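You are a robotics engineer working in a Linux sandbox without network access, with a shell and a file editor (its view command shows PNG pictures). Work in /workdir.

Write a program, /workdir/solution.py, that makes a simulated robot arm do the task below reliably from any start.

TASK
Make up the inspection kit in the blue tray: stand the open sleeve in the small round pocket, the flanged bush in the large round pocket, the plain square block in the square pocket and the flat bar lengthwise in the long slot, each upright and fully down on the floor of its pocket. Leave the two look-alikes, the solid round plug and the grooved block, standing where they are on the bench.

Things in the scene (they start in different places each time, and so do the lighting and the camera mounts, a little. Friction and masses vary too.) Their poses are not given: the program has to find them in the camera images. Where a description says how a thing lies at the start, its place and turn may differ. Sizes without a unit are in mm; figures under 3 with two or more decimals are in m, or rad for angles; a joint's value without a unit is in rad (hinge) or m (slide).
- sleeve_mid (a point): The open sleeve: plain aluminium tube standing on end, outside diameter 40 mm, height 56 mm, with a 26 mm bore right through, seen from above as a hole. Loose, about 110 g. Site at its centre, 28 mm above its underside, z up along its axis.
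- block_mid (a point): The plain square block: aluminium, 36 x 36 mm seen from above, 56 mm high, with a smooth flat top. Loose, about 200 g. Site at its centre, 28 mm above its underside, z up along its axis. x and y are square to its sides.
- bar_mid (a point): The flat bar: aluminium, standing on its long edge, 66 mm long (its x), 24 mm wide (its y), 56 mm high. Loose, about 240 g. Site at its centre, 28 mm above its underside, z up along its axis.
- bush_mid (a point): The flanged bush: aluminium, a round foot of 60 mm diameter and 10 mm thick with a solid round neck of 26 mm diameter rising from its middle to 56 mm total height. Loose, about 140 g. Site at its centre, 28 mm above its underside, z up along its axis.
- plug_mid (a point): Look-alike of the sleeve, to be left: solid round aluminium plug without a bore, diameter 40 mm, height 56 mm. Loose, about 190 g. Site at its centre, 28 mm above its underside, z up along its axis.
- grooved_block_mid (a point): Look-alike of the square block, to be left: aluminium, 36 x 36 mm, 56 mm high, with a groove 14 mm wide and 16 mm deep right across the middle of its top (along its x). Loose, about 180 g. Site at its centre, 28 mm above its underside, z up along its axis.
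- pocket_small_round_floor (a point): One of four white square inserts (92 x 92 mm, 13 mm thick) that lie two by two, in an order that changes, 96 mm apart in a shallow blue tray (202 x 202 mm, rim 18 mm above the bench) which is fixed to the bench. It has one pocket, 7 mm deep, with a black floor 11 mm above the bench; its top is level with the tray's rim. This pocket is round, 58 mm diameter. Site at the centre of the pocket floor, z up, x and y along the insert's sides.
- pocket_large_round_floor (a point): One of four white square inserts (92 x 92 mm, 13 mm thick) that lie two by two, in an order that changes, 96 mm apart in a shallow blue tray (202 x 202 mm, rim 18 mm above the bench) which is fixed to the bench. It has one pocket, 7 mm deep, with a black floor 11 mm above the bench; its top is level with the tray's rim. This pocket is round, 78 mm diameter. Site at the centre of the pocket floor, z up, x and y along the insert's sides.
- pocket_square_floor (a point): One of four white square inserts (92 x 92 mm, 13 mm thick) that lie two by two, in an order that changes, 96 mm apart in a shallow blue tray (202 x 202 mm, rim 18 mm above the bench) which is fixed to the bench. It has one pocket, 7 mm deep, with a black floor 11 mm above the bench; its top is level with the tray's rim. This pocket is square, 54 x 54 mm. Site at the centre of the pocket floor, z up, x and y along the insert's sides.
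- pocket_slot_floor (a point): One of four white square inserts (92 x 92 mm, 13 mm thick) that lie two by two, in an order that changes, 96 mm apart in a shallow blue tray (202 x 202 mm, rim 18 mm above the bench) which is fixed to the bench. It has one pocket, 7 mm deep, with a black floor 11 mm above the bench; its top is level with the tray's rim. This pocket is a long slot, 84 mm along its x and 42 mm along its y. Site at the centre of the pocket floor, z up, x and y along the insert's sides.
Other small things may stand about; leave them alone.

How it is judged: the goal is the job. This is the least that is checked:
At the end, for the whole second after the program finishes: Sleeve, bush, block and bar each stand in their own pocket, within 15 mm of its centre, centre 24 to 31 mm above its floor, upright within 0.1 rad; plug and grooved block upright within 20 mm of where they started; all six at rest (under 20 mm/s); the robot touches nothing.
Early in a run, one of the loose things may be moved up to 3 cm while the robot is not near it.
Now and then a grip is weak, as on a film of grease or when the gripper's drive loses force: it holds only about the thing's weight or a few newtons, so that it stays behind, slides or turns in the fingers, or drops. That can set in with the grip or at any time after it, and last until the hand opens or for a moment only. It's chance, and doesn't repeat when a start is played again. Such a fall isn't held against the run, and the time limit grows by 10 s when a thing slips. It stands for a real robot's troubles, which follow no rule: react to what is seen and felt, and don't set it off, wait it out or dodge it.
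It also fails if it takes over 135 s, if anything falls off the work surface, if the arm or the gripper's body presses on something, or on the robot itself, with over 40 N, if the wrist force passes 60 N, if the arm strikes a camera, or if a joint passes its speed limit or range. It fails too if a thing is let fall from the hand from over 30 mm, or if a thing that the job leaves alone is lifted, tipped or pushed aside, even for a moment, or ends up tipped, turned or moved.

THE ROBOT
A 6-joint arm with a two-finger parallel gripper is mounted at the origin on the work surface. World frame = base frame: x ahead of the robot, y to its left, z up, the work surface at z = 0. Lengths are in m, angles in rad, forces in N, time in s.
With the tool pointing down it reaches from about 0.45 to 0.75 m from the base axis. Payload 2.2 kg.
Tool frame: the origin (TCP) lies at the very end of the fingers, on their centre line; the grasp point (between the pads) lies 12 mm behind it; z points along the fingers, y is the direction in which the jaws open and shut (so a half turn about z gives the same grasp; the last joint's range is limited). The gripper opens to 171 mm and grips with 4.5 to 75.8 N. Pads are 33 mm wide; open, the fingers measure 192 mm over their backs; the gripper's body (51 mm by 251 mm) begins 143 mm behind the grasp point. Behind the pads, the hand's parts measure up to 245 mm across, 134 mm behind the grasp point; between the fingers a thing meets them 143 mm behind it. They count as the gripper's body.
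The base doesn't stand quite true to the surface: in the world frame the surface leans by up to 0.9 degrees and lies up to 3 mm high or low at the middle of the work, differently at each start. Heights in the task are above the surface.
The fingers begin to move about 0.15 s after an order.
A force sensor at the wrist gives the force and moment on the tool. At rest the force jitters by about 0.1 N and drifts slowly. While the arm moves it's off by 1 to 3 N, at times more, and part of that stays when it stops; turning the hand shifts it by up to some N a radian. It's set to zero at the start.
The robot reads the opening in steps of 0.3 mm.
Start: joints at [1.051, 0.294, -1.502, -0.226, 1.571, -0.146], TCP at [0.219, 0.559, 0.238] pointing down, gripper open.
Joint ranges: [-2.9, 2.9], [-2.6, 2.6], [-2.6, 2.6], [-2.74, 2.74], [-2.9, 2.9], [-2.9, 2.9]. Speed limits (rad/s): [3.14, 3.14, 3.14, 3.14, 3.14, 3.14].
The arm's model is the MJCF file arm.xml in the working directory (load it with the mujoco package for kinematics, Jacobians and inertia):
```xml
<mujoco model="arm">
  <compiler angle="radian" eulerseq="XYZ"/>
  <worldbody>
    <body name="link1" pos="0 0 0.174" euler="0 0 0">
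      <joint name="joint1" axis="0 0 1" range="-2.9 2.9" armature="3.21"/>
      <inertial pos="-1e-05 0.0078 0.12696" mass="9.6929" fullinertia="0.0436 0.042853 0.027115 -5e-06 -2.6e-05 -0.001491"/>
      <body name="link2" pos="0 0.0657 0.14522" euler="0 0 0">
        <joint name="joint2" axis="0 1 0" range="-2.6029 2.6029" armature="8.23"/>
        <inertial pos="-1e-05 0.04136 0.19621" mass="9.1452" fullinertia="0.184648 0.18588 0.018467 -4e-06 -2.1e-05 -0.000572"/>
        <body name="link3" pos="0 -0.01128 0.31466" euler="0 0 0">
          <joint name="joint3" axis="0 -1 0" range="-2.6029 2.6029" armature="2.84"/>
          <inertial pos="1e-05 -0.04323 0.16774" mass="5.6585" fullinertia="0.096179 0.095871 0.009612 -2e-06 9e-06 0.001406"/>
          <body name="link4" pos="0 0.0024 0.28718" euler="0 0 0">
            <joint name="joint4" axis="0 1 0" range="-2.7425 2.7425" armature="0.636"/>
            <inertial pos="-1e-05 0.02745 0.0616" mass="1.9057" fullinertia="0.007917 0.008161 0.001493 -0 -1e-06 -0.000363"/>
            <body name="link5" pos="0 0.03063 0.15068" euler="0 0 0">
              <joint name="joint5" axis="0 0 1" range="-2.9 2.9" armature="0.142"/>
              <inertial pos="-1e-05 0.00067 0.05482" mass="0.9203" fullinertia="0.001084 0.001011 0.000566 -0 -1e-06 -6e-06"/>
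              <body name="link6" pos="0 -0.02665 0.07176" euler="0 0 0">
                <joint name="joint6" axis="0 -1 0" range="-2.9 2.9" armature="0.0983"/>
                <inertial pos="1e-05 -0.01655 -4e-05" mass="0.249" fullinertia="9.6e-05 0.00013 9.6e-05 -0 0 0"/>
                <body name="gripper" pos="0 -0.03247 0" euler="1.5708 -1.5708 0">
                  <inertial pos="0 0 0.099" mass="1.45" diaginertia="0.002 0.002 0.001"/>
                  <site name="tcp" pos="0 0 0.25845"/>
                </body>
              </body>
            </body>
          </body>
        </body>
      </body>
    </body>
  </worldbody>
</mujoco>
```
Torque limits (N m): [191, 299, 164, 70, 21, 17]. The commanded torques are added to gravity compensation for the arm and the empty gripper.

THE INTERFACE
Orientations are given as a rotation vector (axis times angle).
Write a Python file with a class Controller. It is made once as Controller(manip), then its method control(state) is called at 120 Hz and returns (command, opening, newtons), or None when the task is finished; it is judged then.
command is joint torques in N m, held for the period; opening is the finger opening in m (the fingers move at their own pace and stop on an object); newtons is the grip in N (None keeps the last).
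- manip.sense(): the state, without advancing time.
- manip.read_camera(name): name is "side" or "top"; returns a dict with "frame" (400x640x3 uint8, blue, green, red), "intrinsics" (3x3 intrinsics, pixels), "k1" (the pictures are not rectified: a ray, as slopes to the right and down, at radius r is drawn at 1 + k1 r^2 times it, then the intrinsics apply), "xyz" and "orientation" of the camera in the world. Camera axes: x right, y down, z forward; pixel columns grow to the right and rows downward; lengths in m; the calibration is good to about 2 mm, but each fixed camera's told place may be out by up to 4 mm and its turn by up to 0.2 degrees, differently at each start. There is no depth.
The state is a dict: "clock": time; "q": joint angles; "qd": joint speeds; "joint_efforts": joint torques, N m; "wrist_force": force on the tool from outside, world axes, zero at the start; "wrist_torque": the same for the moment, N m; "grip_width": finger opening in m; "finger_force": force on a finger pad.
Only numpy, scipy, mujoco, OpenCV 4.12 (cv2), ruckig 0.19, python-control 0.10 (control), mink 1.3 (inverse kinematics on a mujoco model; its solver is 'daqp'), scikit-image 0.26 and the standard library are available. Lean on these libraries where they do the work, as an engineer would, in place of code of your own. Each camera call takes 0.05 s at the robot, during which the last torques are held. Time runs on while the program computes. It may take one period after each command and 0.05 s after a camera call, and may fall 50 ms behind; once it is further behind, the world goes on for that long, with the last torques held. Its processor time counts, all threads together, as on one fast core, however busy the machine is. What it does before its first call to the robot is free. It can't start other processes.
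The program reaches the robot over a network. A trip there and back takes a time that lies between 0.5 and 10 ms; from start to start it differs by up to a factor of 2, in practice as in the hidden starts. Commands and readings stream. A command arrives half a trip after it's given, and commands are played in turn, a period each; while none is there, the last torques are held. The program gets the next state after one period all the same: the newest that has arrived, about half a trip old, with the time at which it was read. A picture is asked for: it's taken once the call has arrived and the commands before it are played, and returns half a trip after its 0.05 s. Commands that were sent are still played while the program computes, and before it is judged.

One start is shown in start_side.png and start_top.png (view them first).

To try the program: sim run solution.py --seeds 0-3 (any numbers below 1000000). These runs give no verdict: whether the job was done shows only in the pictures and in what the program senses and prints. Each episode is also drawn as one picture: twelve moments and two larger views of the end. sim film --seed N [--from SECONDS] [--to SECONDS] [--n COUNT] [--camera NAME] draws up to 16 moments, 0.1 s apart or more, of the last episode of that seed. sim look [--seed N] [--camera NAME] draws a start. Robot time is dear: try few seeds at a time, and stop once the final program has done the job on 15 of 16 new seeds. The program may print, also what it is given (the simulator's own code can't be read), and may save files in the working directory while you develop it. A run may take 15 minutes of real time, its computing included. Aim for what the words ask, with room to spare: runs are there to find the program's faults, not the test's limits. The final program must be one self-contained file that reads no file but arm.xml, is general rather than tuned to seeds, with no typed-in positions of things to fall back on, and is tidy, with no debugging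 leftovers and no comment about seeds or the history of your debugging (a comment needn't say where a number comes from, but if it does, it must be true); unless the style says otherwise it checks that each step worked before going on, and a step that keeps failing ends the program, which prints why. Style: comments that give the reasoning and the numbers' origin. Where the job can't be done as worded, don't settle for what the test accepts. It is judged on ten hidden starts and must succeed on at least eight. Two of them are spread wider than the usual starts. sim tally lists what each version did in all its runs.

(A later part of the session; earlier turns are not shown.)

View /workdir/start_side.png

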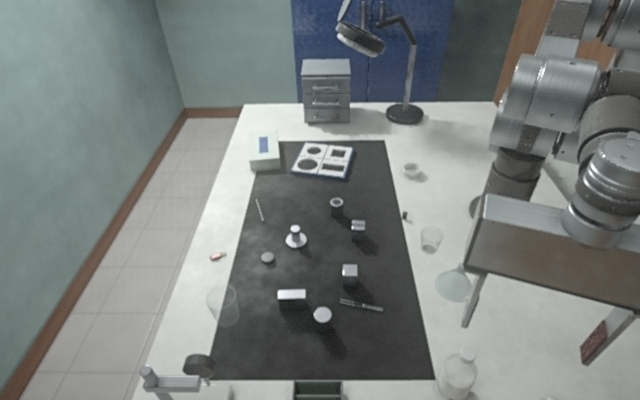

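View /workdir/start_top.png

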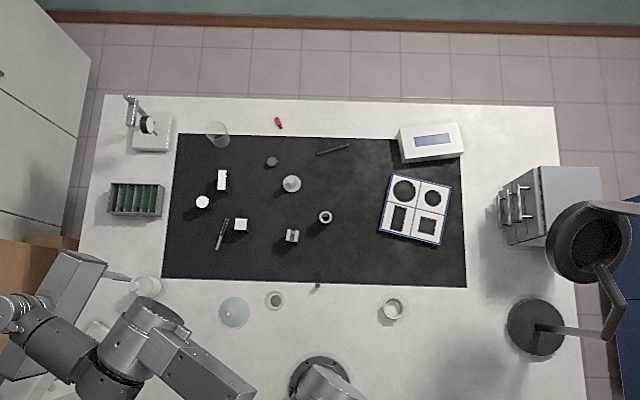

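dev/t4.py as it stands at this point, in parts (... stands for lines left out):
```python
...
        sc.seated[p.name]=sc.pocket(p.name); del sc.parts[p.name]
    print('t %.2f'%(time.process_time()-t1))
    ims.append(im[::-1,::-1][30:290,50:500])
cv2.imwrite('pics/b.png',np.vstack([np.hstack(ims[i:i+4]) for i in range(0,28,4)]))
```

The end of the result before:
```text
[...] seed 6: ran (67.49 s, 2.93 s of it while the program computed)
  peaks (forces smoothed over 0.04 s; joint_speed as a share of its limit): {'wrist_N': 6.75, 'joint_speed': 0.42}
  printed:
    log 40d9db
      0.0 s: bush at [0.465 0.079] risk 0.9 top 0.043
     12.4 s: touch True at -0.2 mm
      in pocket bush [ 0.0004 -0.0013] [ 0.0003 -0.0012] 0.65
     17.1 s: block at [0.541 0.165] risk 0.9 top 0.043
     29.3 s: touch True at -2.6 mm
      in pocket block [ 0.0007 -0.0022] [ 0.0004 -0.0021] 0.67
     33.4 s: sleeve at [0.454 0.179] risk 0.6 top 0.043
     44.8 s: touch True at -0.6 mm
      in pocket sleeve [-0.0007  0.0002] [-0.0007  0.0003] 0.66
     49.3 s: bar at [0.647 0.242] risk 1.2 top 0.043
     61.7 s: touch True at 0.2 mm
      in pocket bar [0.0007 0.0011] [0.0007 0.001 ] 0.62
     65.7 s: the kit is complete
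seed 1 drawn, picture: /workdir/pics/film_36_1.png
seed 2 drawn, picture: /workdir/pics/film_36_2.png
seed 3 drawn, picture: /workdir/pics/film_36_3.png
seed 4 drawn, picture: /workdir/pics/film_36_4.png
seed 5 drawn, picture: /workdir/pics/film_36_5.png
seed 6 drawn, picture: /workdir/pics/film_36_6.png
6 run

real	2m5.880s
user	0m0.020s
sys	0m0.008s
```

```bash
cd /workdir; cat > dev/ends.py <<'E'
import sys; sys.path.insert(0,'dev'); sys.path.insert(0,'.')
from lg import *
import solution as S
rows=[]
for h in sys.argv[1:]:
    d,P=load(h)
    on=np.r_[0,d['ff']>0.3,0].astype(int); o=[]
    for a,b in zip(np.where(np.diff(on)==1)[0],np.where(np.diff(on)==-1)[0]):
        if b-a>30: o.append('%.1f-%.1f f%.0f..%.0f w%.1f..%.1f'%(d['t'][a],d['t'][b-1],d['ff'][a+10:b-5].min(),d['ff'][a+10:b-5].max(),d['w'][a+10:b-5].min()*1e3,d['w'][a+10:b-5].max()*1e3))
    print(h,' | '.join(o))
    cal=S.Calibration({c:[p[2] for p in P if p[1]==c][0] for c in('top','side')})
    first=S.View('top',[p[2] for p in P if p[1]=='top'][:3],cal); tray,_=S.find_tray(first); t=[]
    for c in('top','side'):
        v=S.View(c,[p[2] for p in P if p[1]==c][-3:],cal); u=cal.project(c,cal.point(tray.xy,.03))
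        t.append(cv2.resize(cv2.getRectSubPix(v.colour.astype('u1'),(96,96),tuple(map(float,u))),None,fx=3,fy=3,interpolation=cv2.INTER_CUBIC))
    v=S.View('top',[p[2] for p in P if p[1]=='top'][-3:],cal)
    t.append(cv2.resize(np.vstack([x.plan(x.colour,.056)[::-1,::-1][30:290,50:400] for x in(first,v)]).clip(0,255).astype('u1'),(194,288),interpolation=cv2.INTER_AREA))
    rows.append(cv2.putText(np.hstack(t),h,(3,14),0,.5,(0,255,255)))
if len(rows)%2: rows.append(rows[0]*0)
cv2.imwrite('pics/b.png',np.vstack([np.hstack(rows[i:i+2]) for i in range(0,len(rows),2)]))
E
python dev/ends.py d04ce4 0cfa4f f95bfc a28f24 2a732d b08e15 40d9db; python dev/lg.py f95bfc 46 57
```

View /workdir/pics/b.png

View /workdir/pics/a.png

```text
d04ce4 14.1-22.5 f40..40 w25.1..25.1 | 32.0-39.5 f40..40 w35.9..35.9 | 49.0-54.1 f40..40 w23.7..23.7 | 63.3-69.9 f40..40 w38.7..38.7
0cfa4f 6.9-12.8 f40..40 w25.1..25.1 | 21.8-29.8 f40..40 w39.8..39.8 | 38.9-44.7 f40..40 w23.7..23.7 | 54.0-58.5 f40..40 w35.9..35.9
f95bfc 11.2-19.9 f40..40 w25.1..25.1 | 30.1-39.9 f40..40 w66.0..66.0 | 49.6-55.9 f15..40 w35.9..35.9 | 64.1-72.2 f40..40 w39.8..39.8
a28f24 6.3-14.4 f40..40 w23.7..23.7 | 23.2-31.4 f40..40 w35.9..35.9 | 41.2-46.8 f40..40 w25.1..25.1 | 56.8-62.7 f40..40 w39.8..39.8
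2a732d 6.5-15.2 f14..40 w35.9..35.9 | 26.0-34.7 f40..40 w25.1..25.1 | 45.3-51.7 f33..40 w38.7..39.4 | 61.8-70.0 f40..40 w23.7..23.7
b08e15 13.9-19.4 f40..40 w39.1..39.1 | 28.9-38.0 f40..40 w23.7..23.7 | 47.2-52.3 f40..40 w35.9..35.9 | 60.9-66.7 f40..40 w25.1..25.1
40d9db 6.9-12.7 f40..40 w25.1..25.1 | 22.1-29.6 f24..40 w35.9..35.9 | 39.3-45.0 f40..40 w38.7..38.7 | 54.4-62.0 f40..40 w23.7..23.7
cpu median 0.0
```

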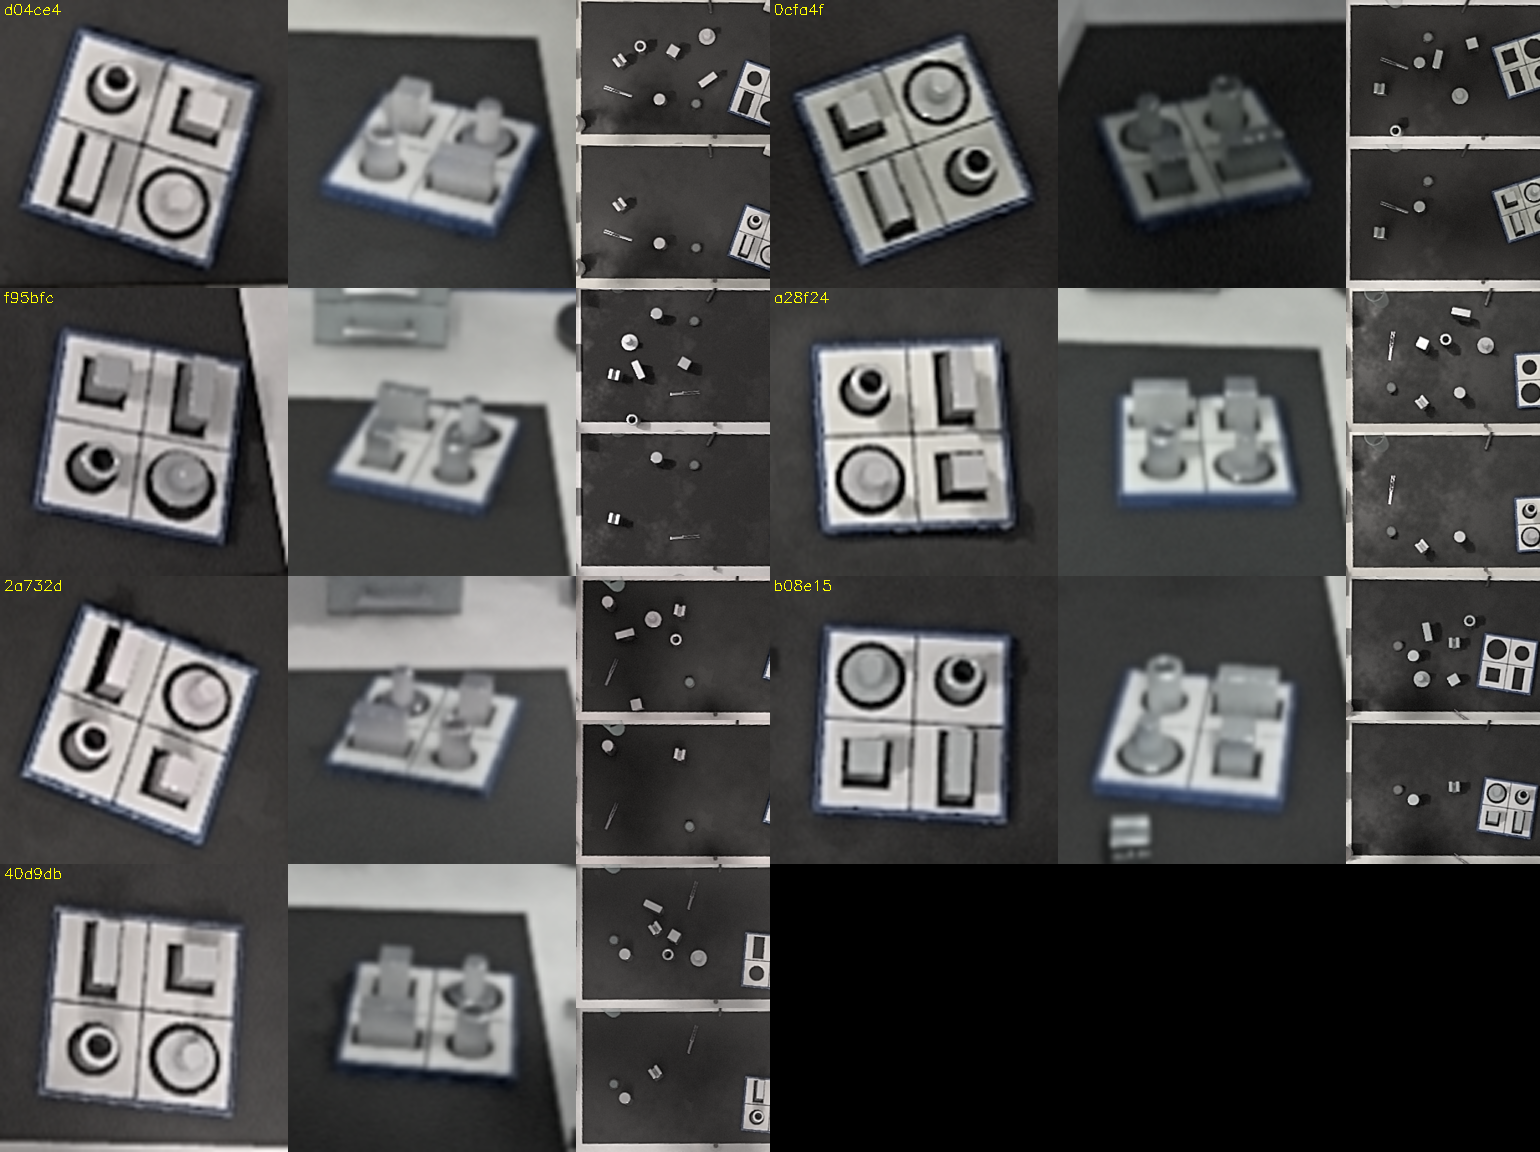

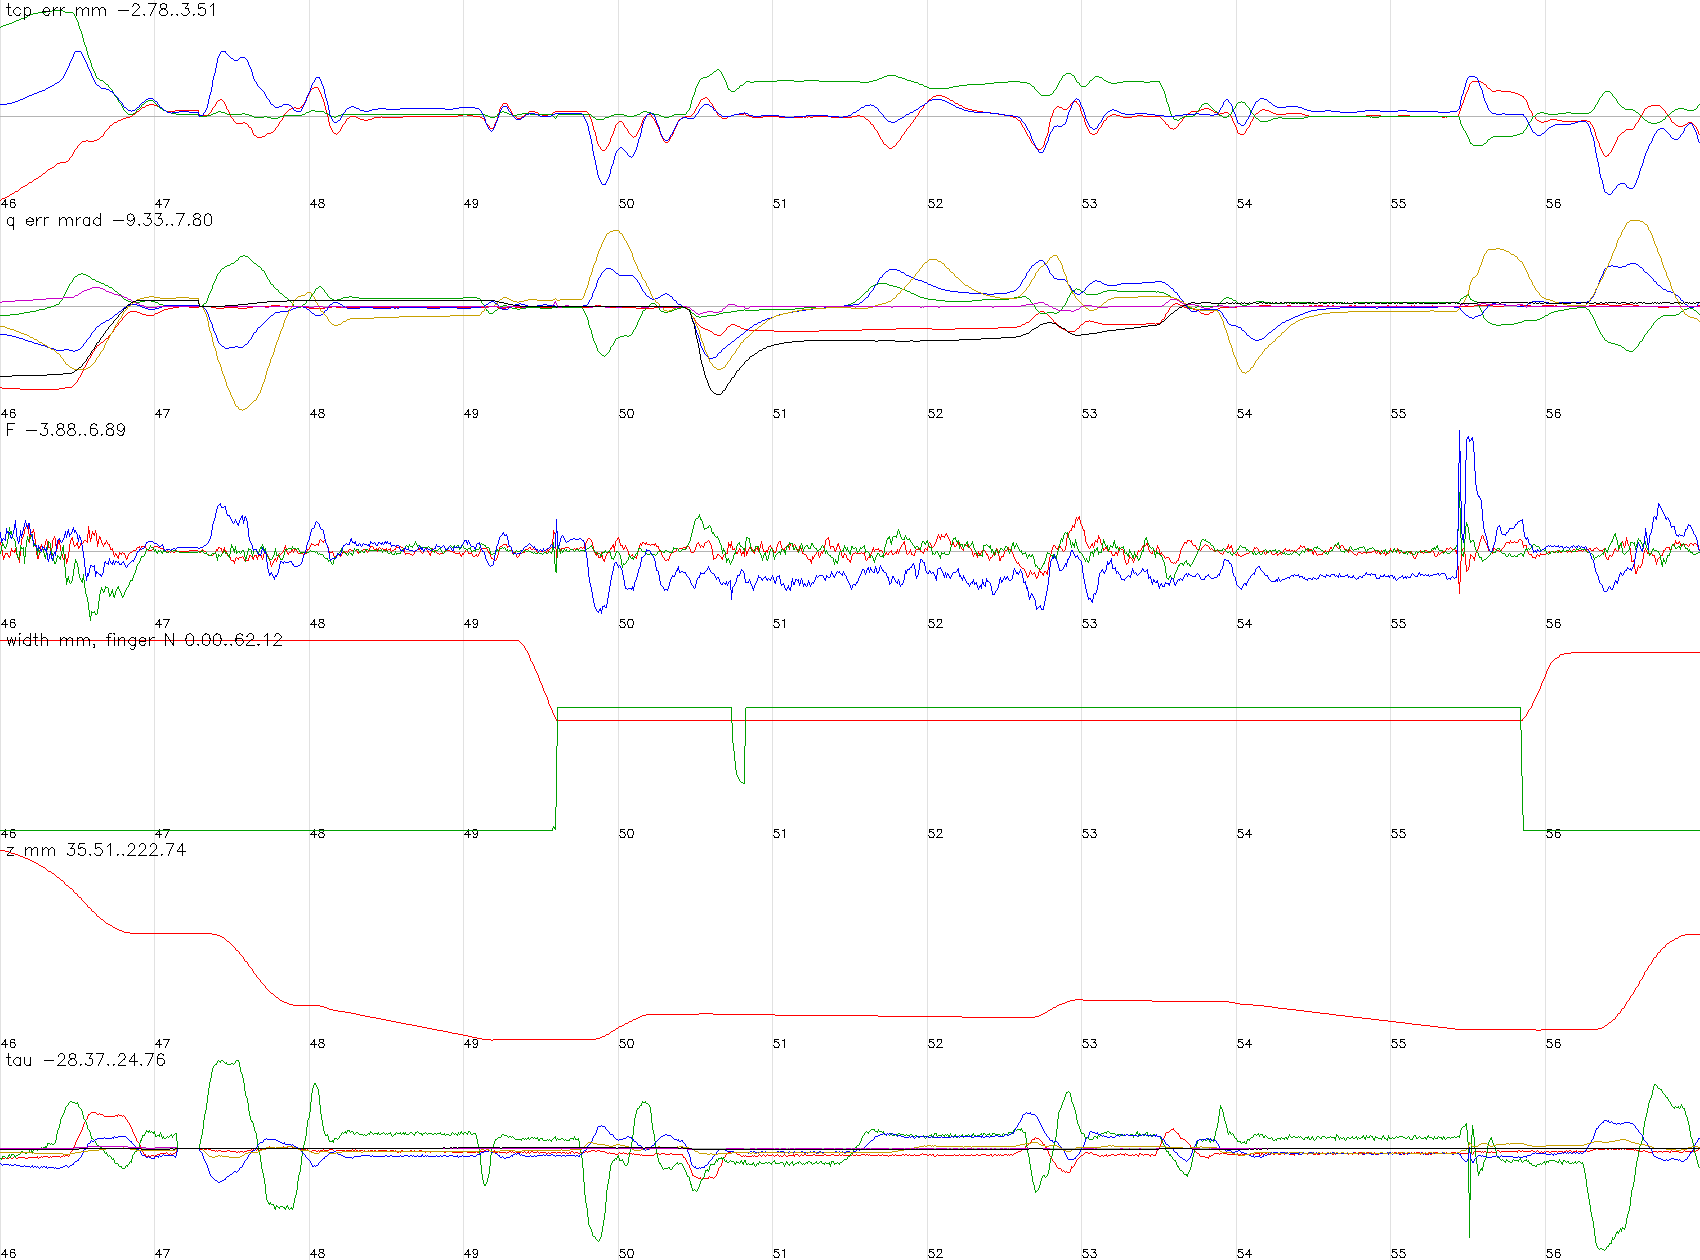

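```bash
cd /workdir; cp solution.py dev/v1.py; python - <<'E'
s=open('solution.py').read()
def rep(a,b):
    global s
    assert s.count(a)==1,(s.count(a),a)
    s=s.replace(a,b)
def cut(a,b,new):
    global s
    i=s.index(a); j=s.index(b,i) if b else len(s)
    s=s[:i]+new+s[j:]

# ---- fitting in one or several views
rep("def _slopes(","def slopes(")
cut("    def fit(self, edges","    def marking(","")
rep("def find_tray(top):",'''def fit(sights, pose, reach, twist=0.0):
    """The pose within reach (m) and twist (rad) that lays edges on the pictures' edges.

    sights are (view, edges) pairs. Metal may be lighter or darker than what is behind it,
    so the sign of an edge is ignored, and the square root keeps one glaring edge from
    outweighing the rest. The score is about the share of the edges that show.
    """
    def merit(view, edges, shifts, yaw):
        across, along = view.slopes(edges, pose, shifts, yaw)
        return np.mean(np.sqrt(np.abs(across)) - 0.3 * np.sqrt(np.abs(along)), axis=1)

    def score(view, edges):
        across, along = view.slopes(edges, pose, np.zeros((1, 2)), pose.yaw)
        faint = 0.015  # brightness per pixel: a few times what noise gives
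        return np.mean((across**2 - along**2) / (across**2 + along**2 + faint**2))

    step = 0.002
    for _ in range(3):  # grids of 2, 0.7 and 0.2 mm
        n = round(reach / step)
        span = np.arange(-n, n + 1) * step
        shifts = np.stack(np.meshgrid(span, span), axis=-1).reshape(-1, 2)
        yaws = pose.yaw + (np.linspace(-twist, twist, 5) if twist else np.zeros(1))
        merits = [sum(merit(*sight, shifts, yaw) for sight in sights) for yaw in yaws]
        i, j = np.unravel_index(np.argmax(merits), np.shape(merits))
        pose = replace(pose, xy=pose.xy + shifts[j], yaw=yaws[i])
        reach, step, twist = step, step / 3, twist / 2.5
    return replace(pose, score=np.mean([score(*sight) for sight in sights]))


def fit_part(views, name, pose, reach, twist=0.0):
    sights = [(view, part_edges(name, view.eye(pose))) for view in views]
    return fit(sights, pose, reach, twist if symmetry(TOP_FACE[name]) else 0.0)


def find_tray(top):''')
cut("    cells = corners((PITCH, PITCH))","    return max(found",'''    def best_fit(size, xy, yaw):
        turns = (0, np.pi / 2) if symmetry(size) == np.pi else (0,)
        return max((fit([(top, outline(size, RIM))], Pose(xy, yaw + turn), 0.004) for turn in turns),
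                   key=lambda p: p.score)

    cells = corners((PITCH, PITCH))
    found = []
    for tray in top.candidates((INSERTS, INSERTS), RIM, REACHABLE, 2):
        fits = [[best_fit(size, xy, tray.yaw) for xy in tray.xy + turned(cells, tray.yaw)]
                for size in POCKET.values()]
        _, order = linear_sum_assignment([[p.score for p in row] for row in fits], maximize=True)
        layout = {name: Pose(cells[k], row[k].yaw - tray.yaw) for name, row, k in zip(POCKET, fits, order)}
        found.append((fit([(top, tray_edges(layout))], tray, 0.006, 0.05), layout))
''')
cut("    def felt(","    def solve(",'''    def gripped(self, xy, height, tool, jaw):
        """A part seen at xy by the top camera was left by the jaws midway between them."""
        pixel = self.project("top", self.point(xy, height))
        self.evidence.append(lambda: unit(jaw) @ (self.locate("top", pixel, height) - tool) / 0.001)

    def levelled(self, a, b, rise):
        """By touch, the bench is higher by rise at b than at a."""
        self.evidence.append(lambda: (self.bench(b) - self.bench(a) - rise) / 0.0007)

''')

cut("class Scene:","# ------------------------------------------------------------------ planning",'''class Scene:
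    """What the cameras know: the tray, the parts and the small things lying about."""

    def __init__(self, manip):
        self.manip = manip
        self.parts = {}     # those not yet in their pockets, and the look-alikes
        self.seated = {}    # those standing in their pockets

    def _views(self, frames):
        return [View(camera, [self.manip.read_camera(camera) for _ in range(frames)], self.cal)
                for camera in ("top", "side")]

    def photograph(self):
        """Take both pictures; the arm must be parked."""
        self.top, self.side = self.views = self._views(3)

    def first_look(self):
        """Find everything, and reconcile the two cameras on what both of them see."""
        self.cal = Calibration({camera: self.manip.read_camera(camera) for camera in ("top", "side")})
        self.photograph()
        self.empty = self.top
        self.tray, self.layout = find_tray(self.top)
        if self.tray.score < 0.7:  # the pockets' edges are black on white and score over 0.9
            raise Failure("the tray is not to be seen")
        # The mounts' errors can put the two cameras some 20 mm at odds at the tray.
        from_side = fit([(self.side, tray_edges(self.layout))], self.tray, 0.024)
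        self.cal.seen_twice(self.tray.xy, from_side.xy, RIM)
        self.recalibrate()
        self.survey()
        for name, pose in self.parts.items():
            self.cal.seen_twice(pose.xy, fit_part([self.side], name, pose, 0.008).xy, HEIGHT)
        self.recalibrate()

    def recalibrate(self):
        """Solve the calibration, keeping the things where the top camera saw them."""
        things = [(self.tray, RIM)] + [(p, HEIGHT) for p in (self.parts | self.seated).values()]
        pixels = [self.cal.project("top", self.cal.point(p.xy, p.base + h)) for p, h in things]
        self.cal.solve()
        for (pose, height), pixel in zip(things, pixels):
            pose.xy = self.cal.locate("top", pixel, pose.base + height)

    def pocket(self, name):
        p = self.layout[name]
        return Pose(self.tray.xy + turned(p.xy, self.tray.yaw), self.tray.yaw + p.yaw, FLOOR)

    def tray_mask(self, grow=0.0):
        return footprint_mask((TRAY, TRAY), self.tray, grow)

    def survey(self):
        """Find the parts that stand on the bench, and the small things among them."""
        names = [n for n in TOP_FACE if n not in self.seated]
        level = self.top.plan(self.top.grey, 0)
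        # The furniture has straight edges too, but stands off the dark mat, on the white bench.
        dark = np.minimum(0.5, cv2.blur((level < 0.55).astype(np.float32), (61, 61)))
        allowed = (REACHABLE & ~self.tray_mask(0.005)) * (0.5 + dark)
        sites, fits = [], {}
        for size in {FOOTPRINT[n] for n in names}:
            height = FLANGE_HEIGHT if size == FOOTPRINT["bush"] else HEIGHT
            for guess in self.top.candidates(size, height, allowed, 4):
                site = next((i for i, xy in enumerate(sites) if np.linalg.norm(xy - guess.xy) < 0.03), len(sites))
                if site == len(sites):
                    sites.append(guess.xy)
                for name in (n for n in names if FOOTPRINT[n] == size):
                    # The top camera places a part; the side one confirms its shape and height.
                    pose = fit_part([self.top], name, guess, 0.004, 0.15)
                    pose.score = (pose.score + fit_part([self.side], name, pose, 0.006).score) / 2
                    merit = pose.score + 0.1 * self.top.marking(name, pose) + 0.4 * dark[tuple(cell_of(pose.xy))]
                    if merit > fits.get((name, site), (0,))[0]:
                        fits[name, site] = merit, pose
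        # Naming all the sites at once tells each part from its look-alike by comparison.
        merits = [[fits.get((n, i), (0,))[0] for i in range(len(sites))] for n in names]
        chosen = [(names[row], site) for row, site in zip(*linear_sum_assignment(merits, maximize=True))]
        # Parts to be moved score 0.7 or more; a look-alike is an obstacle even if it is in doubt.
        self.parts = {name: fits[name, site][1] for name, site in chosen if (name, site) in fits
                      and fits[name, site][1].score > (0.6 if name in POCKET else 0.45)}
        self._find_clutter(level)

    def _find_clutter(self, level):
        """Whatever is lighter than the mat round it, and not a part, is some small thing."""
        mat = cv2.medianBlur(np.clip(level * 200, 0, 255).astype(np.uint8), 31) / 200
        tray = self.tray_mask(0.012)
        self.clutter = (level > 1.25 * mat + 0.03) & ~tray
        self.off_mat = (mat > 0.6) & ~tray
        for name, pose in (self.parts | self.seated).items():
            for height in np.linspace(0, HEIGHT, 4):  # a part hides the mat behind it
                pixel = self.cal.project("top", self.cal.point(pose.xy, pose.base + height))
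                hidden = replace(pose, xy=self.cal.locate("top", pixel, 0))
                covered = footprint_mask(FOOTPRINT[name], hidden, 0.006)
                self.clutter &= ~covered
                self.off_mat &= ~covered

    def on_tray(self, name, near, reach, twist):
        """The part's pose if it stands in or on the tray within reach of near, else None.

        Aluminium shows poorly on white, so both cameras fit together. As a pocket's own
        edges could pass for a part, the place must also differ from the empty tray.
        """
        pose = fit_part(self.views, name, near, reach, twist)
        edges = np.concatenate([outline(np.array(FOOTPRINT[name]) * k, HEIGHT * (1 - k)) for k in (0.4, 0.8)])
        points = (turned(edges[:, 0], pose.yaw) + self.cal.point(pose.xy, pose.base))[None]
        change = np.abs(self.top.sample(self.top.grey, points) - self.top.sample(self.empty.grey, points)).mean()
        print("  on tray", name, (pose.xy - near.xy).round(4), (pose.xy - self.pocket(name).xy).round(4), round(pose.score, 2), round(change, 2))
        return pose if pose.score > 0.4 and change > 0.1 else None

    def find_dropped(self, name, near):
        """Look on the tray, in the pockets and between them, for a part lost near a pose."""
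        if self.tray_mask(0.04)[tuple(cell_of(near.xy))]:
            poses = [self.on_tray(name, replace(near, base=base), 0.04, 0.5) for base in (FLOOR, RIM)]
            if any(poses):
                self.parts[name] = max(filter(None, poses), key=lambda p: p.score)

    def disturbed(self):
        """Has a part moved since the survey? With the hand hovering, one camera or the
        other still sees each of them."""
        for before, now in zip(self.views, self._views(1)):
            for name, pose in self.parts.items():
                was = fit_part([before], name, pose, 0.004)
                still = fit_part([now], name, was, 0.002)
                if still.score > 0.9 * was.score and np.linalg.norm(still.xy - was.xy) < 0.002:
                    continue
                # A part that the arm hides fits badly everywhere; a moved one, well elsewhere.
                after = fit_part([now], name, was, 0.036, 0.3)
                if np.linalg.norm(after.xy - was.xy) > 0.003 and after.score > max(0.75 * was.score, 0.55, still.score):
                    print("  moved", now.camera, name, after.xy - was.xy, was.score, still.score, after.score)
                    return True
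        return False

    def obstacles(self, besides):
        tall = np.zeros(MAP.shape[:2], bool)
        low = self.clutter.copy()
        for name, pose in (self.parts | self.seated).items():
            if name != besides:
                tall |= footprint_mask(TOP_FACE[name], pose)
                low |= footprint_mask(FOOTPRINT[name], pose)
        return Obstacles(*map(distance_to, (tall, low, self.tray_mask(), self.off_mat)))


''')
rep("class Scene:",'''@dataclass
class Obstacles:
    """Maps of the distance to each kind of thing."""
    tall: np.ndarray        # the other parts
    low: np.ndarray         # small things, taken to be no higher than the tray
    tray: np.ndarray
    off_mat: np.ndarray     # the white bench, where the furniture stands


class Scene:''')

cut("@dataclass\nclass Plan:","def wrist_angle",'''@dataclass
class Plan:
    name: str
    start: Pose
    goal: Pose
    jaw: float          # direction in which the jaws shut, at the start
    turn: float         # of the hand, along the route
    width: float        # of the part between the jaws
    opening: float
    route: np.ndarray   # of the part's underside: rows of x, y, height above the bench
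    risk: float


''')
cut("def choose_route(","def resampled",'''def choose_route(name, width, start, goal, distance):
    """A route round the other things, rising over those it cannot avoid, and its risk."""
    part = np.linalg.norm(FOOTPRINT[name]) / 2
    hand = max(part, np.hypot(width / 2 + PAD[1], PAD[0] / 2))
    margin = 0.008  # for the cameras' and the servo's errors

    def nearness(gap, span):
        return np.clip(1 - gap / span, 0, 1)

    # A metre's cost is 1 over bare mat, and more the worse it would be to drop the part there.
    cost = (1 + 60 * (distance.tall < hand + margin + 0.003) + 10 * nearness(distance.tall - hand, 0.05) ** 2
            + 15 * nearness(distance.low - part, 0.03) + 15 * nearness(distance.off_mat - hand, 0.02)
            + 4 * nearness(distance.tray - part, 0.02) + 200 * ((RADIUS < RADII[0]) | (RADIUS > RADII[1])))
    cells, total = route_through_array(cost[::2, ::2], cell_of(start.xy) // 2, cell_of(goal.xy) // 2)
    xy = MAP[::2, ::2][tuple(np.transpose(cells))]
    xy = gaussian_filter1d(np.vstack([[start.xy] * 11, xy, [goal.xy] * 11]), 2.5, axis=0, mode="nearest")
    xy = resampled(xy, CELL)
    at = tuple(cell_of(xy).T)
    under = RIM * (np.minimum(distance.low[at], distance.tray[at]) < part + margin)
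    under[distance.tall[at] < hand + margin] = FLOOR + HEIGHT
    # Widening each step before smoothing it makes the climb end before the obstacle.
    under = gaussian_filter1d(maximum_filter1d(under, 21, mode="nearest"), 5, mode="nearest")
    return resampled(np.c_[xy, under + CLEARANCE], 0.010), total * 2 * CELL


''')
cut("def make_plan(","# -------------------------------------------------------------------- moving",'''def spare_place(scene, name, near):
    """A clear place on the mat, close to a pose, where a part can be stood and gripped anew."""
    room = np.minimum.reduce(list(vars(scene.obstacles(name)).values()))
    merit = 10 * np.minimum(room, 0.075) - np.linalg.norm(MAP - near.xy, axis=-1)
    merit[(RADIUS < RADII[0] + 0.05) | (RADIUS > RADII[1] - 0.05)] = -np.inf
    return Pose(MAP[np.unravel_index(np.argmax(merit), merit.shape)].copy(), near.yaw)


def make_plan(scene, name, goal):
    start = replace(scene.parts[name])
    distance = scene.obstacles(name)
    room, jaw, width, opening = choose_grip(name, start, distance.tall)
    route, risk = choose_route(name, width, start, goal, distance)
    # The least turn: an error of the cameras then cancels between pick and place.
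    period = symmetry(TOP_FACE[name])
    turn = wrap(goal.yaw - start.yaw, period) if period else 0.0
    jaw = min(jaw + np.pi * np.arange(-3, 3),
              key=lambda j: max(abs(wrist_angle(start.xy, j)), abs(wrist_angle(goal.xy, j + turn))))
    # A part with little room for the fingers waits, as its neighbour may be taken first.
    return Plan(name, start, goal, jaw, turn, width, opening, route, risk + 500 * max(0, 0.010 - room))


''')
rep("REACHABLE = np.abs(np.linalg.norm(MAP, axis=-1) - 0.6) < 0.25","RADIUS = np.linalg.norm(MAP, axis=-1)\nREACHABLE = (RADIUS > 0.35) & (RADIUS < 0.85)")
rep("self.opening, self.newtons = 0.171, 40.0","self.opening = 0.171\n        self.least_grip = 0.0")
s=s.replace("self.newtons","GRIP")
rep("DT = 1 / 120\n","DT = 1 / 120\nGRIP = 40.0  # N: some 17 times the heaviest part's weight\n")
rep("        self.state = state\n","        self.least_grip = min(self.least_grip, state[\"finger_force\"])\n        self.state = state\n")
rep('''            if abs(self.state["grip_width"] - before) < 0.0007:
                break
''','''            if abs(self.state["grip_width"] - before) < 0.0007:  # two steps of the reading
                break
        self.least_grip = self.state["finger_force"]

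    def grip_faltered(self):
        """Has the fingers' force given way at any time since they shut?"""
        return self.least_grip < 0.75 * GRIP
''')
cut("HOVER = ",None,'''HOVER = 0.14            # fingertips above the bench: the side camera sees the parts under them
CONTACT = 6.0           # N: twice the wrist sensor's error while moving
ATTEMPTS = 5            # picks of any one part


@dataclass
class Release:
    """How a part left the hand."""
    pose: Pose          # where it should be now
    jaw: float
    firm: bool          # held without a slip to the end, so the hand knows the place well


class Controller:
    def __init__(self, manip):
        self.arm = Arm()
        self.scene = Scene(manip)
        self.attempts = dict.fromkeys(POCKET, 0)
        self.taken_back = set()
        self.script = self.run()

    def control(self, state):
        self.arm.update(state)
        try:
            return next(self.script, None)
        except Failure as why:
            self.report(f"stopped: {why}")
            return None

    def report(self, text):
        print(f"{self.arm.state['clock']:5.1f} s: {text}")

    def run(self):
        arm, scene = self.arm, self.scene
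        yield from arm.resume()
        park = np.r_[arm.pose[:4], 0, 0]  # at the start the arm hides nothing from the cameras
        scene.first_look()
        while len(scene.seated) < len(POCKET):
            plan = self.next_plan()
            self.report(f"{plan.name} at {plan.start.xy.round(3)} risk {plan.risk:.1f} top {plan.route[:,2].max():.3f} w {plan.width}")
            release = (yield from self.transfer(plan)) if (yield from self.pick(plan)) else None
            if arm.pose[2] < HOVER - 0.02:
                yield from arm.go_to_height(HOVER, 0.25)
            yield from arm.swing(park)
            yield from arm.hold(0.25)
            yield from arm.rest()
            self.review(plan, release)
        self.report("the kit is complete")

    def next_plan(self):
        scene = self.scene
        wanted = [n for n in POCKET if n not in scene.seated]
        standing = [n for n in wanted if n in scene.parts]
        if not standing:
            raise Failure(f"cannot see the {' or the '.join(wanted)} standing anywhere")
        strays = [n for n in standing if scene.parts[n].base > 0]
        if strays:
            # A part dropped on the tray may lean on an edge; on the mat it will stand true.
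            plan = make_plan(scene, strays[0], spare_place(scene, strays[0], scene.parts[strays[0]]))
        else:
            # Far pockets first, so that the parts in the near ones are not in the way later.
            middle = np.mean([p.xy for p in scene.parts.values()], axis=0)
            plan = min((make_plan(scene, n, scene.pocket(n)) for n in standing),
                       key=lambda p: p.risk - 15 * np.linalg.norm(p.goal.xy - middle))
        self.attempts[plan.name] += 1
        if self.attempts[plan.name] > ATTEMPTS:
            raise Failure(f"the {plan.name} is not in its pocket after {ATTEMPTS} attempts")
        return plan

    def tool_height(self, xy, base):
        """The tool's z when it holds a part whose underside is base above the bench."""
        return self.scene.cal.bench(xy) + base + HEIGHT - GRIP_DEPTH

    def pick(self, plan):
        """Go to the part and grip it. Returns whether it is firmly held."""
        arm, xy = self.arm, plan.start.xy
        z = self.tool_height(xy, plan.start.base)
        yield from arm.resume()
        arm.opening = plan.opening
        yield from arm.swing([*xy, HOVER, plan.jaw, 0, 0])
        yield from arm.hold(0.2)
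        yield from arm.rest()
        disturbed = self.scene.disturbed()
        yield from arm.resume()
        if disturbed:
            self.report("something has moved; looking again")
            return False
        yield from arm.follow([arm.pose, [*xy, z + GRIP_DEPTH + 0.012, plan.jaw, 0, 0]], 0.2)
        yield from arm.hold(0.1)
        if not (yield from arm.go_to_height(z, 0.03, arm.pushed(CONTACT))):
            self.report(f"the fingers met something on the way down to the {plan.name}")
            return False
        for _ in range(2):
            yield from arm.fingers(0.0)
            width = arm.state["grip_width"]
            if abs(width - plan.width) < 0.004 and not arm.grip_faltered():
                return True
            self.report(f"poor grip on the {plan.name}: {width * 1000:.0f} mm, {arm.least_grip:.0f} N")
            yield from arm.fingers(plan.opening)
        return False

    def transfer(self, plan):
        """Take the held part to its goal, or stand it on the mat if that goes wrong."""
        arm = self.arm
        lifted_from = arm.tcp[2] - plan.start.base
        base = plan.goal.base if (yield from self.carry(plan)) else 0.0
        early = yield from self.lower(plan, base)
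        if base == FLOOR and early is not None:
            self.report(f"touch {early * 1000:.1f} mm")
            # The insert's top is 7 mm above the floor, and heights are known to about 3 mm.
            # Once a part has been stood on the mat the cameras are right, and it is the floor.
            if early > 0.0045 and plan.name not in self.taken_back:
                self.report(f"the {plan.name} touched {early * 1000:.0f} mm early; taking it back to the mat")
                self.taken_back.add(plan.name)
                plan, base = self.plan_back(plan), 0.0
                yield from arm.resume()
                yield from self.carry(plan)
                yield from self.lower(plan, base)
            elif not arm.grip_faltered() and early < 0.0045:
                self.scene.cal.levelled(plan.start.xy, plan.goal.xy, arm.tcp[2] - FLOOR - lifted_from)
        pose = Pose(arm.tcp[:2], plan.start.yaw + arm.pose[3] - plan.jaw, base)
        release = Release(pose, arm.pose[3], not arm.grip_faltered())
        yield from arm.fingers(min(plan.opening, plan.width + 0.022))
        return release

    def plan_back(self, plan):
        """From the pocket to a spare place on the mat, with the same grip."""
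        goal = spare_place(self.scene, plan.name, plan.goal)
        route, _ = choose_route(plan.name, plan.width, plan.goal, goal, self.scene.obstacles(plan.name))
        start = replace(plan.goal, yaw=plan.start.yaw + plan.turn)
        return replace(plan, start=start, goal=goal, jaw=plan.jaw + plan.turn, turn=0.0, route=route)

    def hand_empty(self, plan):
        return self.arm.state["grip_width"] < plan.width - 0.008

    def carry(self, plan):
        """Lift the part and follow its route. Returns whether the hand got to the end."""
        arm = self.arm
        xy, heights = plan.route[:, :2], plan.route[:, 2]
        t = np.linspace(0, 1, len(xy))
        jaw = plan.jaw + plan.turn * t * t * (3 - 2 * t)
        path = np.c_[xy, self.tool_height(xy, heights), jaw, 0 * t, 0 * t]

        def here():
            return np.argmin(np.linalg.norm(path[:, :3] - arm.pose[:3], axis=1))

        def grip_lost():
            # After a slip the part's place in the hand is unknown, so it is stood down and
            # gripped anew. That needs bare mat below; elsewhere it is safer to go on.
            bare = heights[here()] < CLEARANCE + RIM / 2 or (here() == 0 and plan.start.base == 0)
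            return self.hand_empty(plan) or (bare and arm.grip_faltered())

        if (yield from arm.follow([arm.pose, path[0]], 0.08, grip_lost)):
            bumped = arm.pushed(2 * CONTACT)
            # At this speed a part that drops on the mat has too little energy to topple.
            if (yield from arm.follow(path, 0.14, lambda: grip_lost() or bumped())):
                return True
            if not grip_lost():
                self.report(f"the {plan.name} met something on the way; going back")
                yield from arm.follow([arm.pose, *path[max(here() - 1, 0)::-1]], 0.14, grip_lost)
                return False
        self.report(f"the {plan.name} slipped")
        return False

    def lower(self, plan, base):
        """Lower the part until it touches. Returns by how much that came before the
        expected height, or None if nothing was felt, as when the grip is weak or empty."""
        arm = self.arm
        expected = self.tool_height(arm.pose[:2], base)
        yield from arm.hold(0.1)
        touched = arm.pushed(CONTACT)
        # Slowly all the way, since a part that has slid in the fingers touches early.
        missed = yield from arm.go_to_height(expected - 0.007, 0.02, lambda: touched() or self.hand_empty(plan))
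        if missed or self.hand_empty(plan):
            return None
        yield from arm.go_to_height(arm.tcp[2], 0.02)  # take the pressure off
        return arm.tcp[2] - expected

    def review(self, plan, release):
        """Look at what the last move did, and learn from it."""
        scene, name = self.scene, plan.name
        scene.photograph()
        if release and release.pose.base == FLOOR:
            pose = scene.on_tray(name, release.pose, 0.008, 0.08)
            # The pockets leave 9 mm all round, and the fit is good to about 2 mm.
            if pose and np.linalg.norm(pose.xy - plan.goal.xy) < 0.009:
                scene.seated[name] = pose
                self.report(f"the {name} is in its pocket")
        scene.survey()
        if name not in scene.seated and name not in scene.parts:
            scene.find_dropped(name, release.pose if release else plan.start)
        pose = (scene.parts | scene.seated).get(name)
        if pose and release and release.firm and np.linalg.norm(pose.xy - release.pose.xy) < 0.015:
            scene.cal.gripped(pose.xy, pose.base + HEIGHT, release.pose.xy, release.jaw)
            scene.recalibrate()
''')
open('solution.py','w').write(s)
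E
cat > dev/t5.py <<'E'
# replay the looks of logged runs: on_tray for present / absent parts, and positions between surveys
import sys; sys.path.insert(0,'dev'); sys.path.insert(0,'.')
from lg import *
import solution as S, io, contextlib, time
np.set_printoptions(precision=1,suppress=True,linewidth=200)
class M:
    def read_camera(s,c):
        l=[p[2] for p in s.g if p[1]==c]; s.i+=1; return l[s.i%len(l)]
for h in sys.argv[1:]:
    d,P=load(h); G={}
    for p in P: G.setdefault(p[0],[]).append(p)
    m=M(); m.i=0; sc=S.Scene(m); prev=None; print(h)
    w=d['ff']; o=np.where((w[1:]<39)&(w[:-1]>39)&(np.roll(w,-40)[1:]>39))[0]; on=np.where((w[1:]>1)&(w[:-1]<=1))[0]
    print('  dips',[(round(d['t'][i],1),round(d['t'][i]-d['t'][on[on<=i][-1]],1)) for i in o])
    for t,g in G.items():
        m.g=g
        if len(g)<6: continue
        if prev is None: sc.first_look()
        else: sc.photograph(); sc.survey()
        o=[]
        for n in S.POCKET:
            b=io.StringIO()
            with contextlib.redirect_stdout(b): p=sc.on_tray(n,sc.pocket(n),.008,.08)
            x=b.getvalue().split(); o.append('%s%s %s/%s %s'%('*' if p else ' ',n[:2],x[-2],x[-1],(p.xy-sc.pocket(n).xy)*1e3 if p else ''))
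        mv=[(n,np.linalg.norm(p.xy-prev[n].xy).round(3)) for n,p in sc.parts.items() if prev and n in prev and np.linalg.norm(p.xy-prev[n].xy)>.003]
        print('  %.0f'%t,' '.join(o),[n[:2] for n in sc.parts],mv); prev=dict(sc.parts)
E
python dev/t5.py d04ce4 0cfa4f f95bfc a28f24 2a732d b08e15 40d9db
```

```text
d04ce4
  dips []
  0  sl 0.31/0.0   bu 0.38/0.0   bl 0.14/0.0   ba 0.41/0.0  ['sl', 'bu', 'bl', 'ba', 'pl', 'gr'] []
  8  sl 0.3/0.01   bu 0.37/0.01   bl 0.16/0.01   ba 0.39/0.01  ['sl', 'bu', 'bl', 'ba', 'pl', 'gr'] [('block', np.float64(0.016))]
  27  sl 0.29/0.01  *bu 0.62/0.71 [ 0.7 -0.2]  bl 0.14/0.01   ba 0.33/0.01  ['sl', 'bl', 'ba', 'pl', 'gr'] []
  43  sl 0.25/0.01  *bu 0.61/0.71 [0.9 0. ] *bl 0.69/0.62 [0.4 0.4]  ba 0.35/0.01  ['sl', 'ba', 'gr'] []
  58  sl 0.23/0.01  *bu 0.59/0.71 [ 0.7 -0.4] *bl 0.67/0.62 [0.7 0.4] *ba 0.63/0.75 [ 1.6 -0.9] ['sl', 'ba', 'gr'] [('bar', np.float64(0.515))]
  74 *sl 0.69/0.36 [1.1 0.2] *bu 0.59/0.71 [ 1.1 -0.2] *bl 0.64/0.62 [0.4 0.2] *ba 0.61/0.75 [ 1.3 -0.9] ['ba', 'gr'] []
0cfa4f
  dips []
  0  sl 0.27/0.0   bu 0.38/0.0   bl 0.21/0.0   ba 0.29/0.0  ['sl', 'bu', 'bl', 'ba', 'pl', 'gr'] []
  17  sl 0.24/0.01  *bu 0.64/0.6 [-1.1  0. ]  bl 0.19/0.01   ba 0.27/0.01  ['sl', 'bl', 'ba', 'pl', 'gr'] [('sleeve', np.float64(0.021))]
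  34 *sl 0.57/0.3 [-0.7  1.1] *bu 0.63/0.61 [-0.9  0.2]  bl 0.21/0.01   ba 0.29/0.01  ['bl', 'ba', 'pl', 'gr'] []
  48 *sl 0.57/0.3 [-0.7  0.9] *bu 0.62/0.6 [-1.1  0.2]  bl 0.16/0.01  *ba 0.61/0.49 [0.9 5.1] ['bl', 'ba', 'pl', 'gr'] [('bar', np.float64(0.417))]
  63 *sl 0.56/0.29 [-0.4  0.9] *bu 0.52/0.6 [-1.3  0. ] *bl 0.68/0.42 [-0.2  1.1] *ba 0.6/0.49 [0.9 4.9] ['ba', 'pl', 'gr'] [('bar', np.float64(0.044))]
f95bfc
  dips [(np.float64(50.7), np.float64(1.1))]
  0  sl 0.19/0.0   bu 0.44/0.0   bl 0.23/0.0   ba 0.22/0.0  ['sl', 'bu', 'bl', 'ba', 'pl', 'gr'] []
  5  sl 0.21/0.01   bu 0.44/0.01   bl 0.21/0.01   ba 0.24/0.01  ['sl', 'bu', 'bl', 'ba', 'pl', 'gr'] [('bar', np.float64(0.029))]
  25  sl 0.25/0.01  *bu 0.61/0.52 [ 5.8 -1.3]  bl 0.22/0.01   ba 0.25/0.01  ['sl', 'bl', 'ba', 'pl', 'gr'] []
  45  sl 0.26/0.01  *bu 0.61/0.52 [ 5.8 -1.3]  bl 0.24/0.01  *ba 0.58/0.43 [3.3 1.3] ['sl', 'bl', 'ba', 'pl', 'gr'] [('bar', np.float64(0.241))]
  60  sl 0.24/0.01  *bu 0.6/0.53 [ 5.8 -1.3] *bl 0.58/0.44 [0.  1.3] *ba 0.54/0.41 [3.3 1.1] ['sl', 'ba', 'pl', 'gr'] []
  76 *sl 0.55/0.29 [ 1.1 -0.9] *bu 0.59/0.52 [ 6.  -1.8] *bl 0.57/0.44 [0.7 3.3] *ba 0.53/0.41 [3.3 1.3] ['ba', 'pl', 'gr'] [('bar', np.float64(0.025))]
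a28f24
  dips []
  0  sl 0.3/0.0   bu 0.37/0.0   bl 0.15/0.0   ba 0.28/0.0  ['sl', 'bu', 'bl', 'ba', 'pl', 'gr'] []
  18  sl 0.3/0.01   bu 0.38/0.01   bl 0.13/0.01  *ba 0.73/0.52 [ 1.3 -0.7] ['sl', 'bu', 'bl', 'ba', 'pl', 'gr'] [('sleeve', np.float64(0.02)), ('bar', np.float64(0.469))]
  35  sl 0.33/0.01   bu 0.38/0.01  *bl 0.57/0.47 [-2.   0.2] *ba 0.73/0.52 [ 1.3 -0.9] ['sl', 'bu', 'bl', 'ba', 'pl'] [('block', np.float64(0.213))]
  51  sl 0.32/0.01  *bu 0.62/0.61 [ 1.6 -0.7] *bl 0.56/0.47 [-2.   0.2] *ba 0.72/0.52 [ 1.3 -0.9] ['sl', 'bl', 'ba', 'pl'] []
  67 *sl 0.59/0.34 [0.7 0.2] *bu 0.61/0.61 [ 1.1 -0.7] *bl 0.55/0.47 [-2.   0.2] *ba 0.64/0.52 [ 1.6 -0.7] ['bl', 'ba', 'pl'] [('bar', np.float64(0.027))]
2a732d
  dips [(np.float64(9.4), np.float64(2.9)), (np.float64(50.5), np.float64(5.2))]
  0  sl 0.28/0.0   bu 0.43/0.0   bl 0.19/0.0   ba 0.26/0.0  ['sl', 'bu', 'bl', 'ba', 'pl', 'gr'] []
  20  sl 0.31/0.01   bu 0.44/0.01  *bl 0.53/0.58 [-1.8  1.3]  ba 0.28/0.01  ['sl', 'bu', 'ba', 'pl', 'gr'] [('sleeve', np.float64(0.018))]
  39  sl 0.3/0.01  *bu 0.57/0.71 [ 0.  -0.9] *bl 0.51/0.58 [-1.8  1.3]  ba 0.26/0.01  ['sl', 'ba', 'pl', 'gr'] []
  56 *sl 0.68/0.34 [0.2 0.2] *bu 0.58/0.71 [ 0.  -0.9] *bl 0.53/0.58 [-1.3  1.8]  ba 0.28/0.02  ['ba', 'pl', 'gr'] []
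  74 *sl 0.68/0.34 [0.2 0.2] *bu 0.56/0.71 [ 0.  -0.9] *bl 0.52/0.58 [-1.3  1.8] *ba 0.42/0.58 [ 0.  -1.6] ['pl', 'gr'] []
b08e15
  dips []
  0  sl 0.25/0.0   bu 0.38/0.0   bl 0.22/0.0   ba 0.25/0.0  ['sl', 'bu', 'bl', 'ba', 'pl', 'gr'] []
  8  sl 0.26/0.01   bu 0.39/0.01   bl 0.24/0.01   ba 0.28/0.01  ['sl', 'bu', 'bl', 'ba', 'pl', 'gr'] [('block', np.float64(0.023))]
  24 *sl 0.59/0.34 [-1.3  0.9]  bu 0.4/0.01   bl 0.24/0.01   ba 0.25/0.01  ['bu', 'bl', 'ba', 'pl', 'gr'] []
  42 *sl 0.58/0.34 [-1.3  0.9]  bu 0.42/0.01   bl 0.25/0.01  *ba 0.69/0.57 [0.4 1.6] ['bu', 'bl', 'ba', 'pl', 'gr'] [('bar', np.float64(0.331))]
  56 *sl 0.59/0.33 [-1.3  0.9]  bu 0.4/0.01  *bl 0.65/0.58 [1.1 0.2] *ba 0.6/0.55 [0.4 2. ] ['bu', 'bl', 'ba', 'pl'] [('block', np.float64(0.115))]
  70 *sl 0.59/0.33 [-1.3  0.9] *bu 0.61/0.58 [ 0.7 -0.2] *bl 0.64/0.58 [1.3 0. ] *ba 0.63/0.54 [0.2 2.2] ['bl', 'ba', 'pl', 'gr'] [('block', np.float64(0.154)), ('bar', np.float64(0.026)), ('plug', np.float64(0.063))]
40d9db
  dips []
  0  sl 0.25/0.0   bu 0.35/0.0   bl 0.1/0.0   ba 0.35/0.0  ['sl', 'bu', 'bl', 'ba', 'pl', 'gr'] []
  17  sl 0.24/0.01  *bu 0.65/0.58 [-0.2 -1.6]  bl 0.11/0.01   ba 0.33/0.01  ['sl', 'bl', 'ba', 'pl', 'gr'] [('sleeve', np.float64(0.02))]
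  33  sl 0.27/0.01  *bu 0.65/0.59 [ 0.  -1.6] *bl 0.66/0.5 [ 0.2 -2.2]  ba 0.25/0.01  ['sl', 'ba', 'gr'] []
  49 *sl 0.65/0.31 [-0.9  0.4] *bu 0.63/0.59 [ 0.  -1.6] *bl 0.67/0.5 [ 0.2 -2.2]  ba 0.23/0.01  ['ba', 'pl', 'gr'] []
  66 *sl 0.65/0.31 [-0.9  0.4] *bu 0.63/0.59 [ 0.  -1.8] *bl 0.65/0.5 [ 0.2 -2.2] *ba 0.62/0.45 [0.2 1.1] ['ba', 'pl', 'gr'] [('bar', np.float64(0.328))]
```

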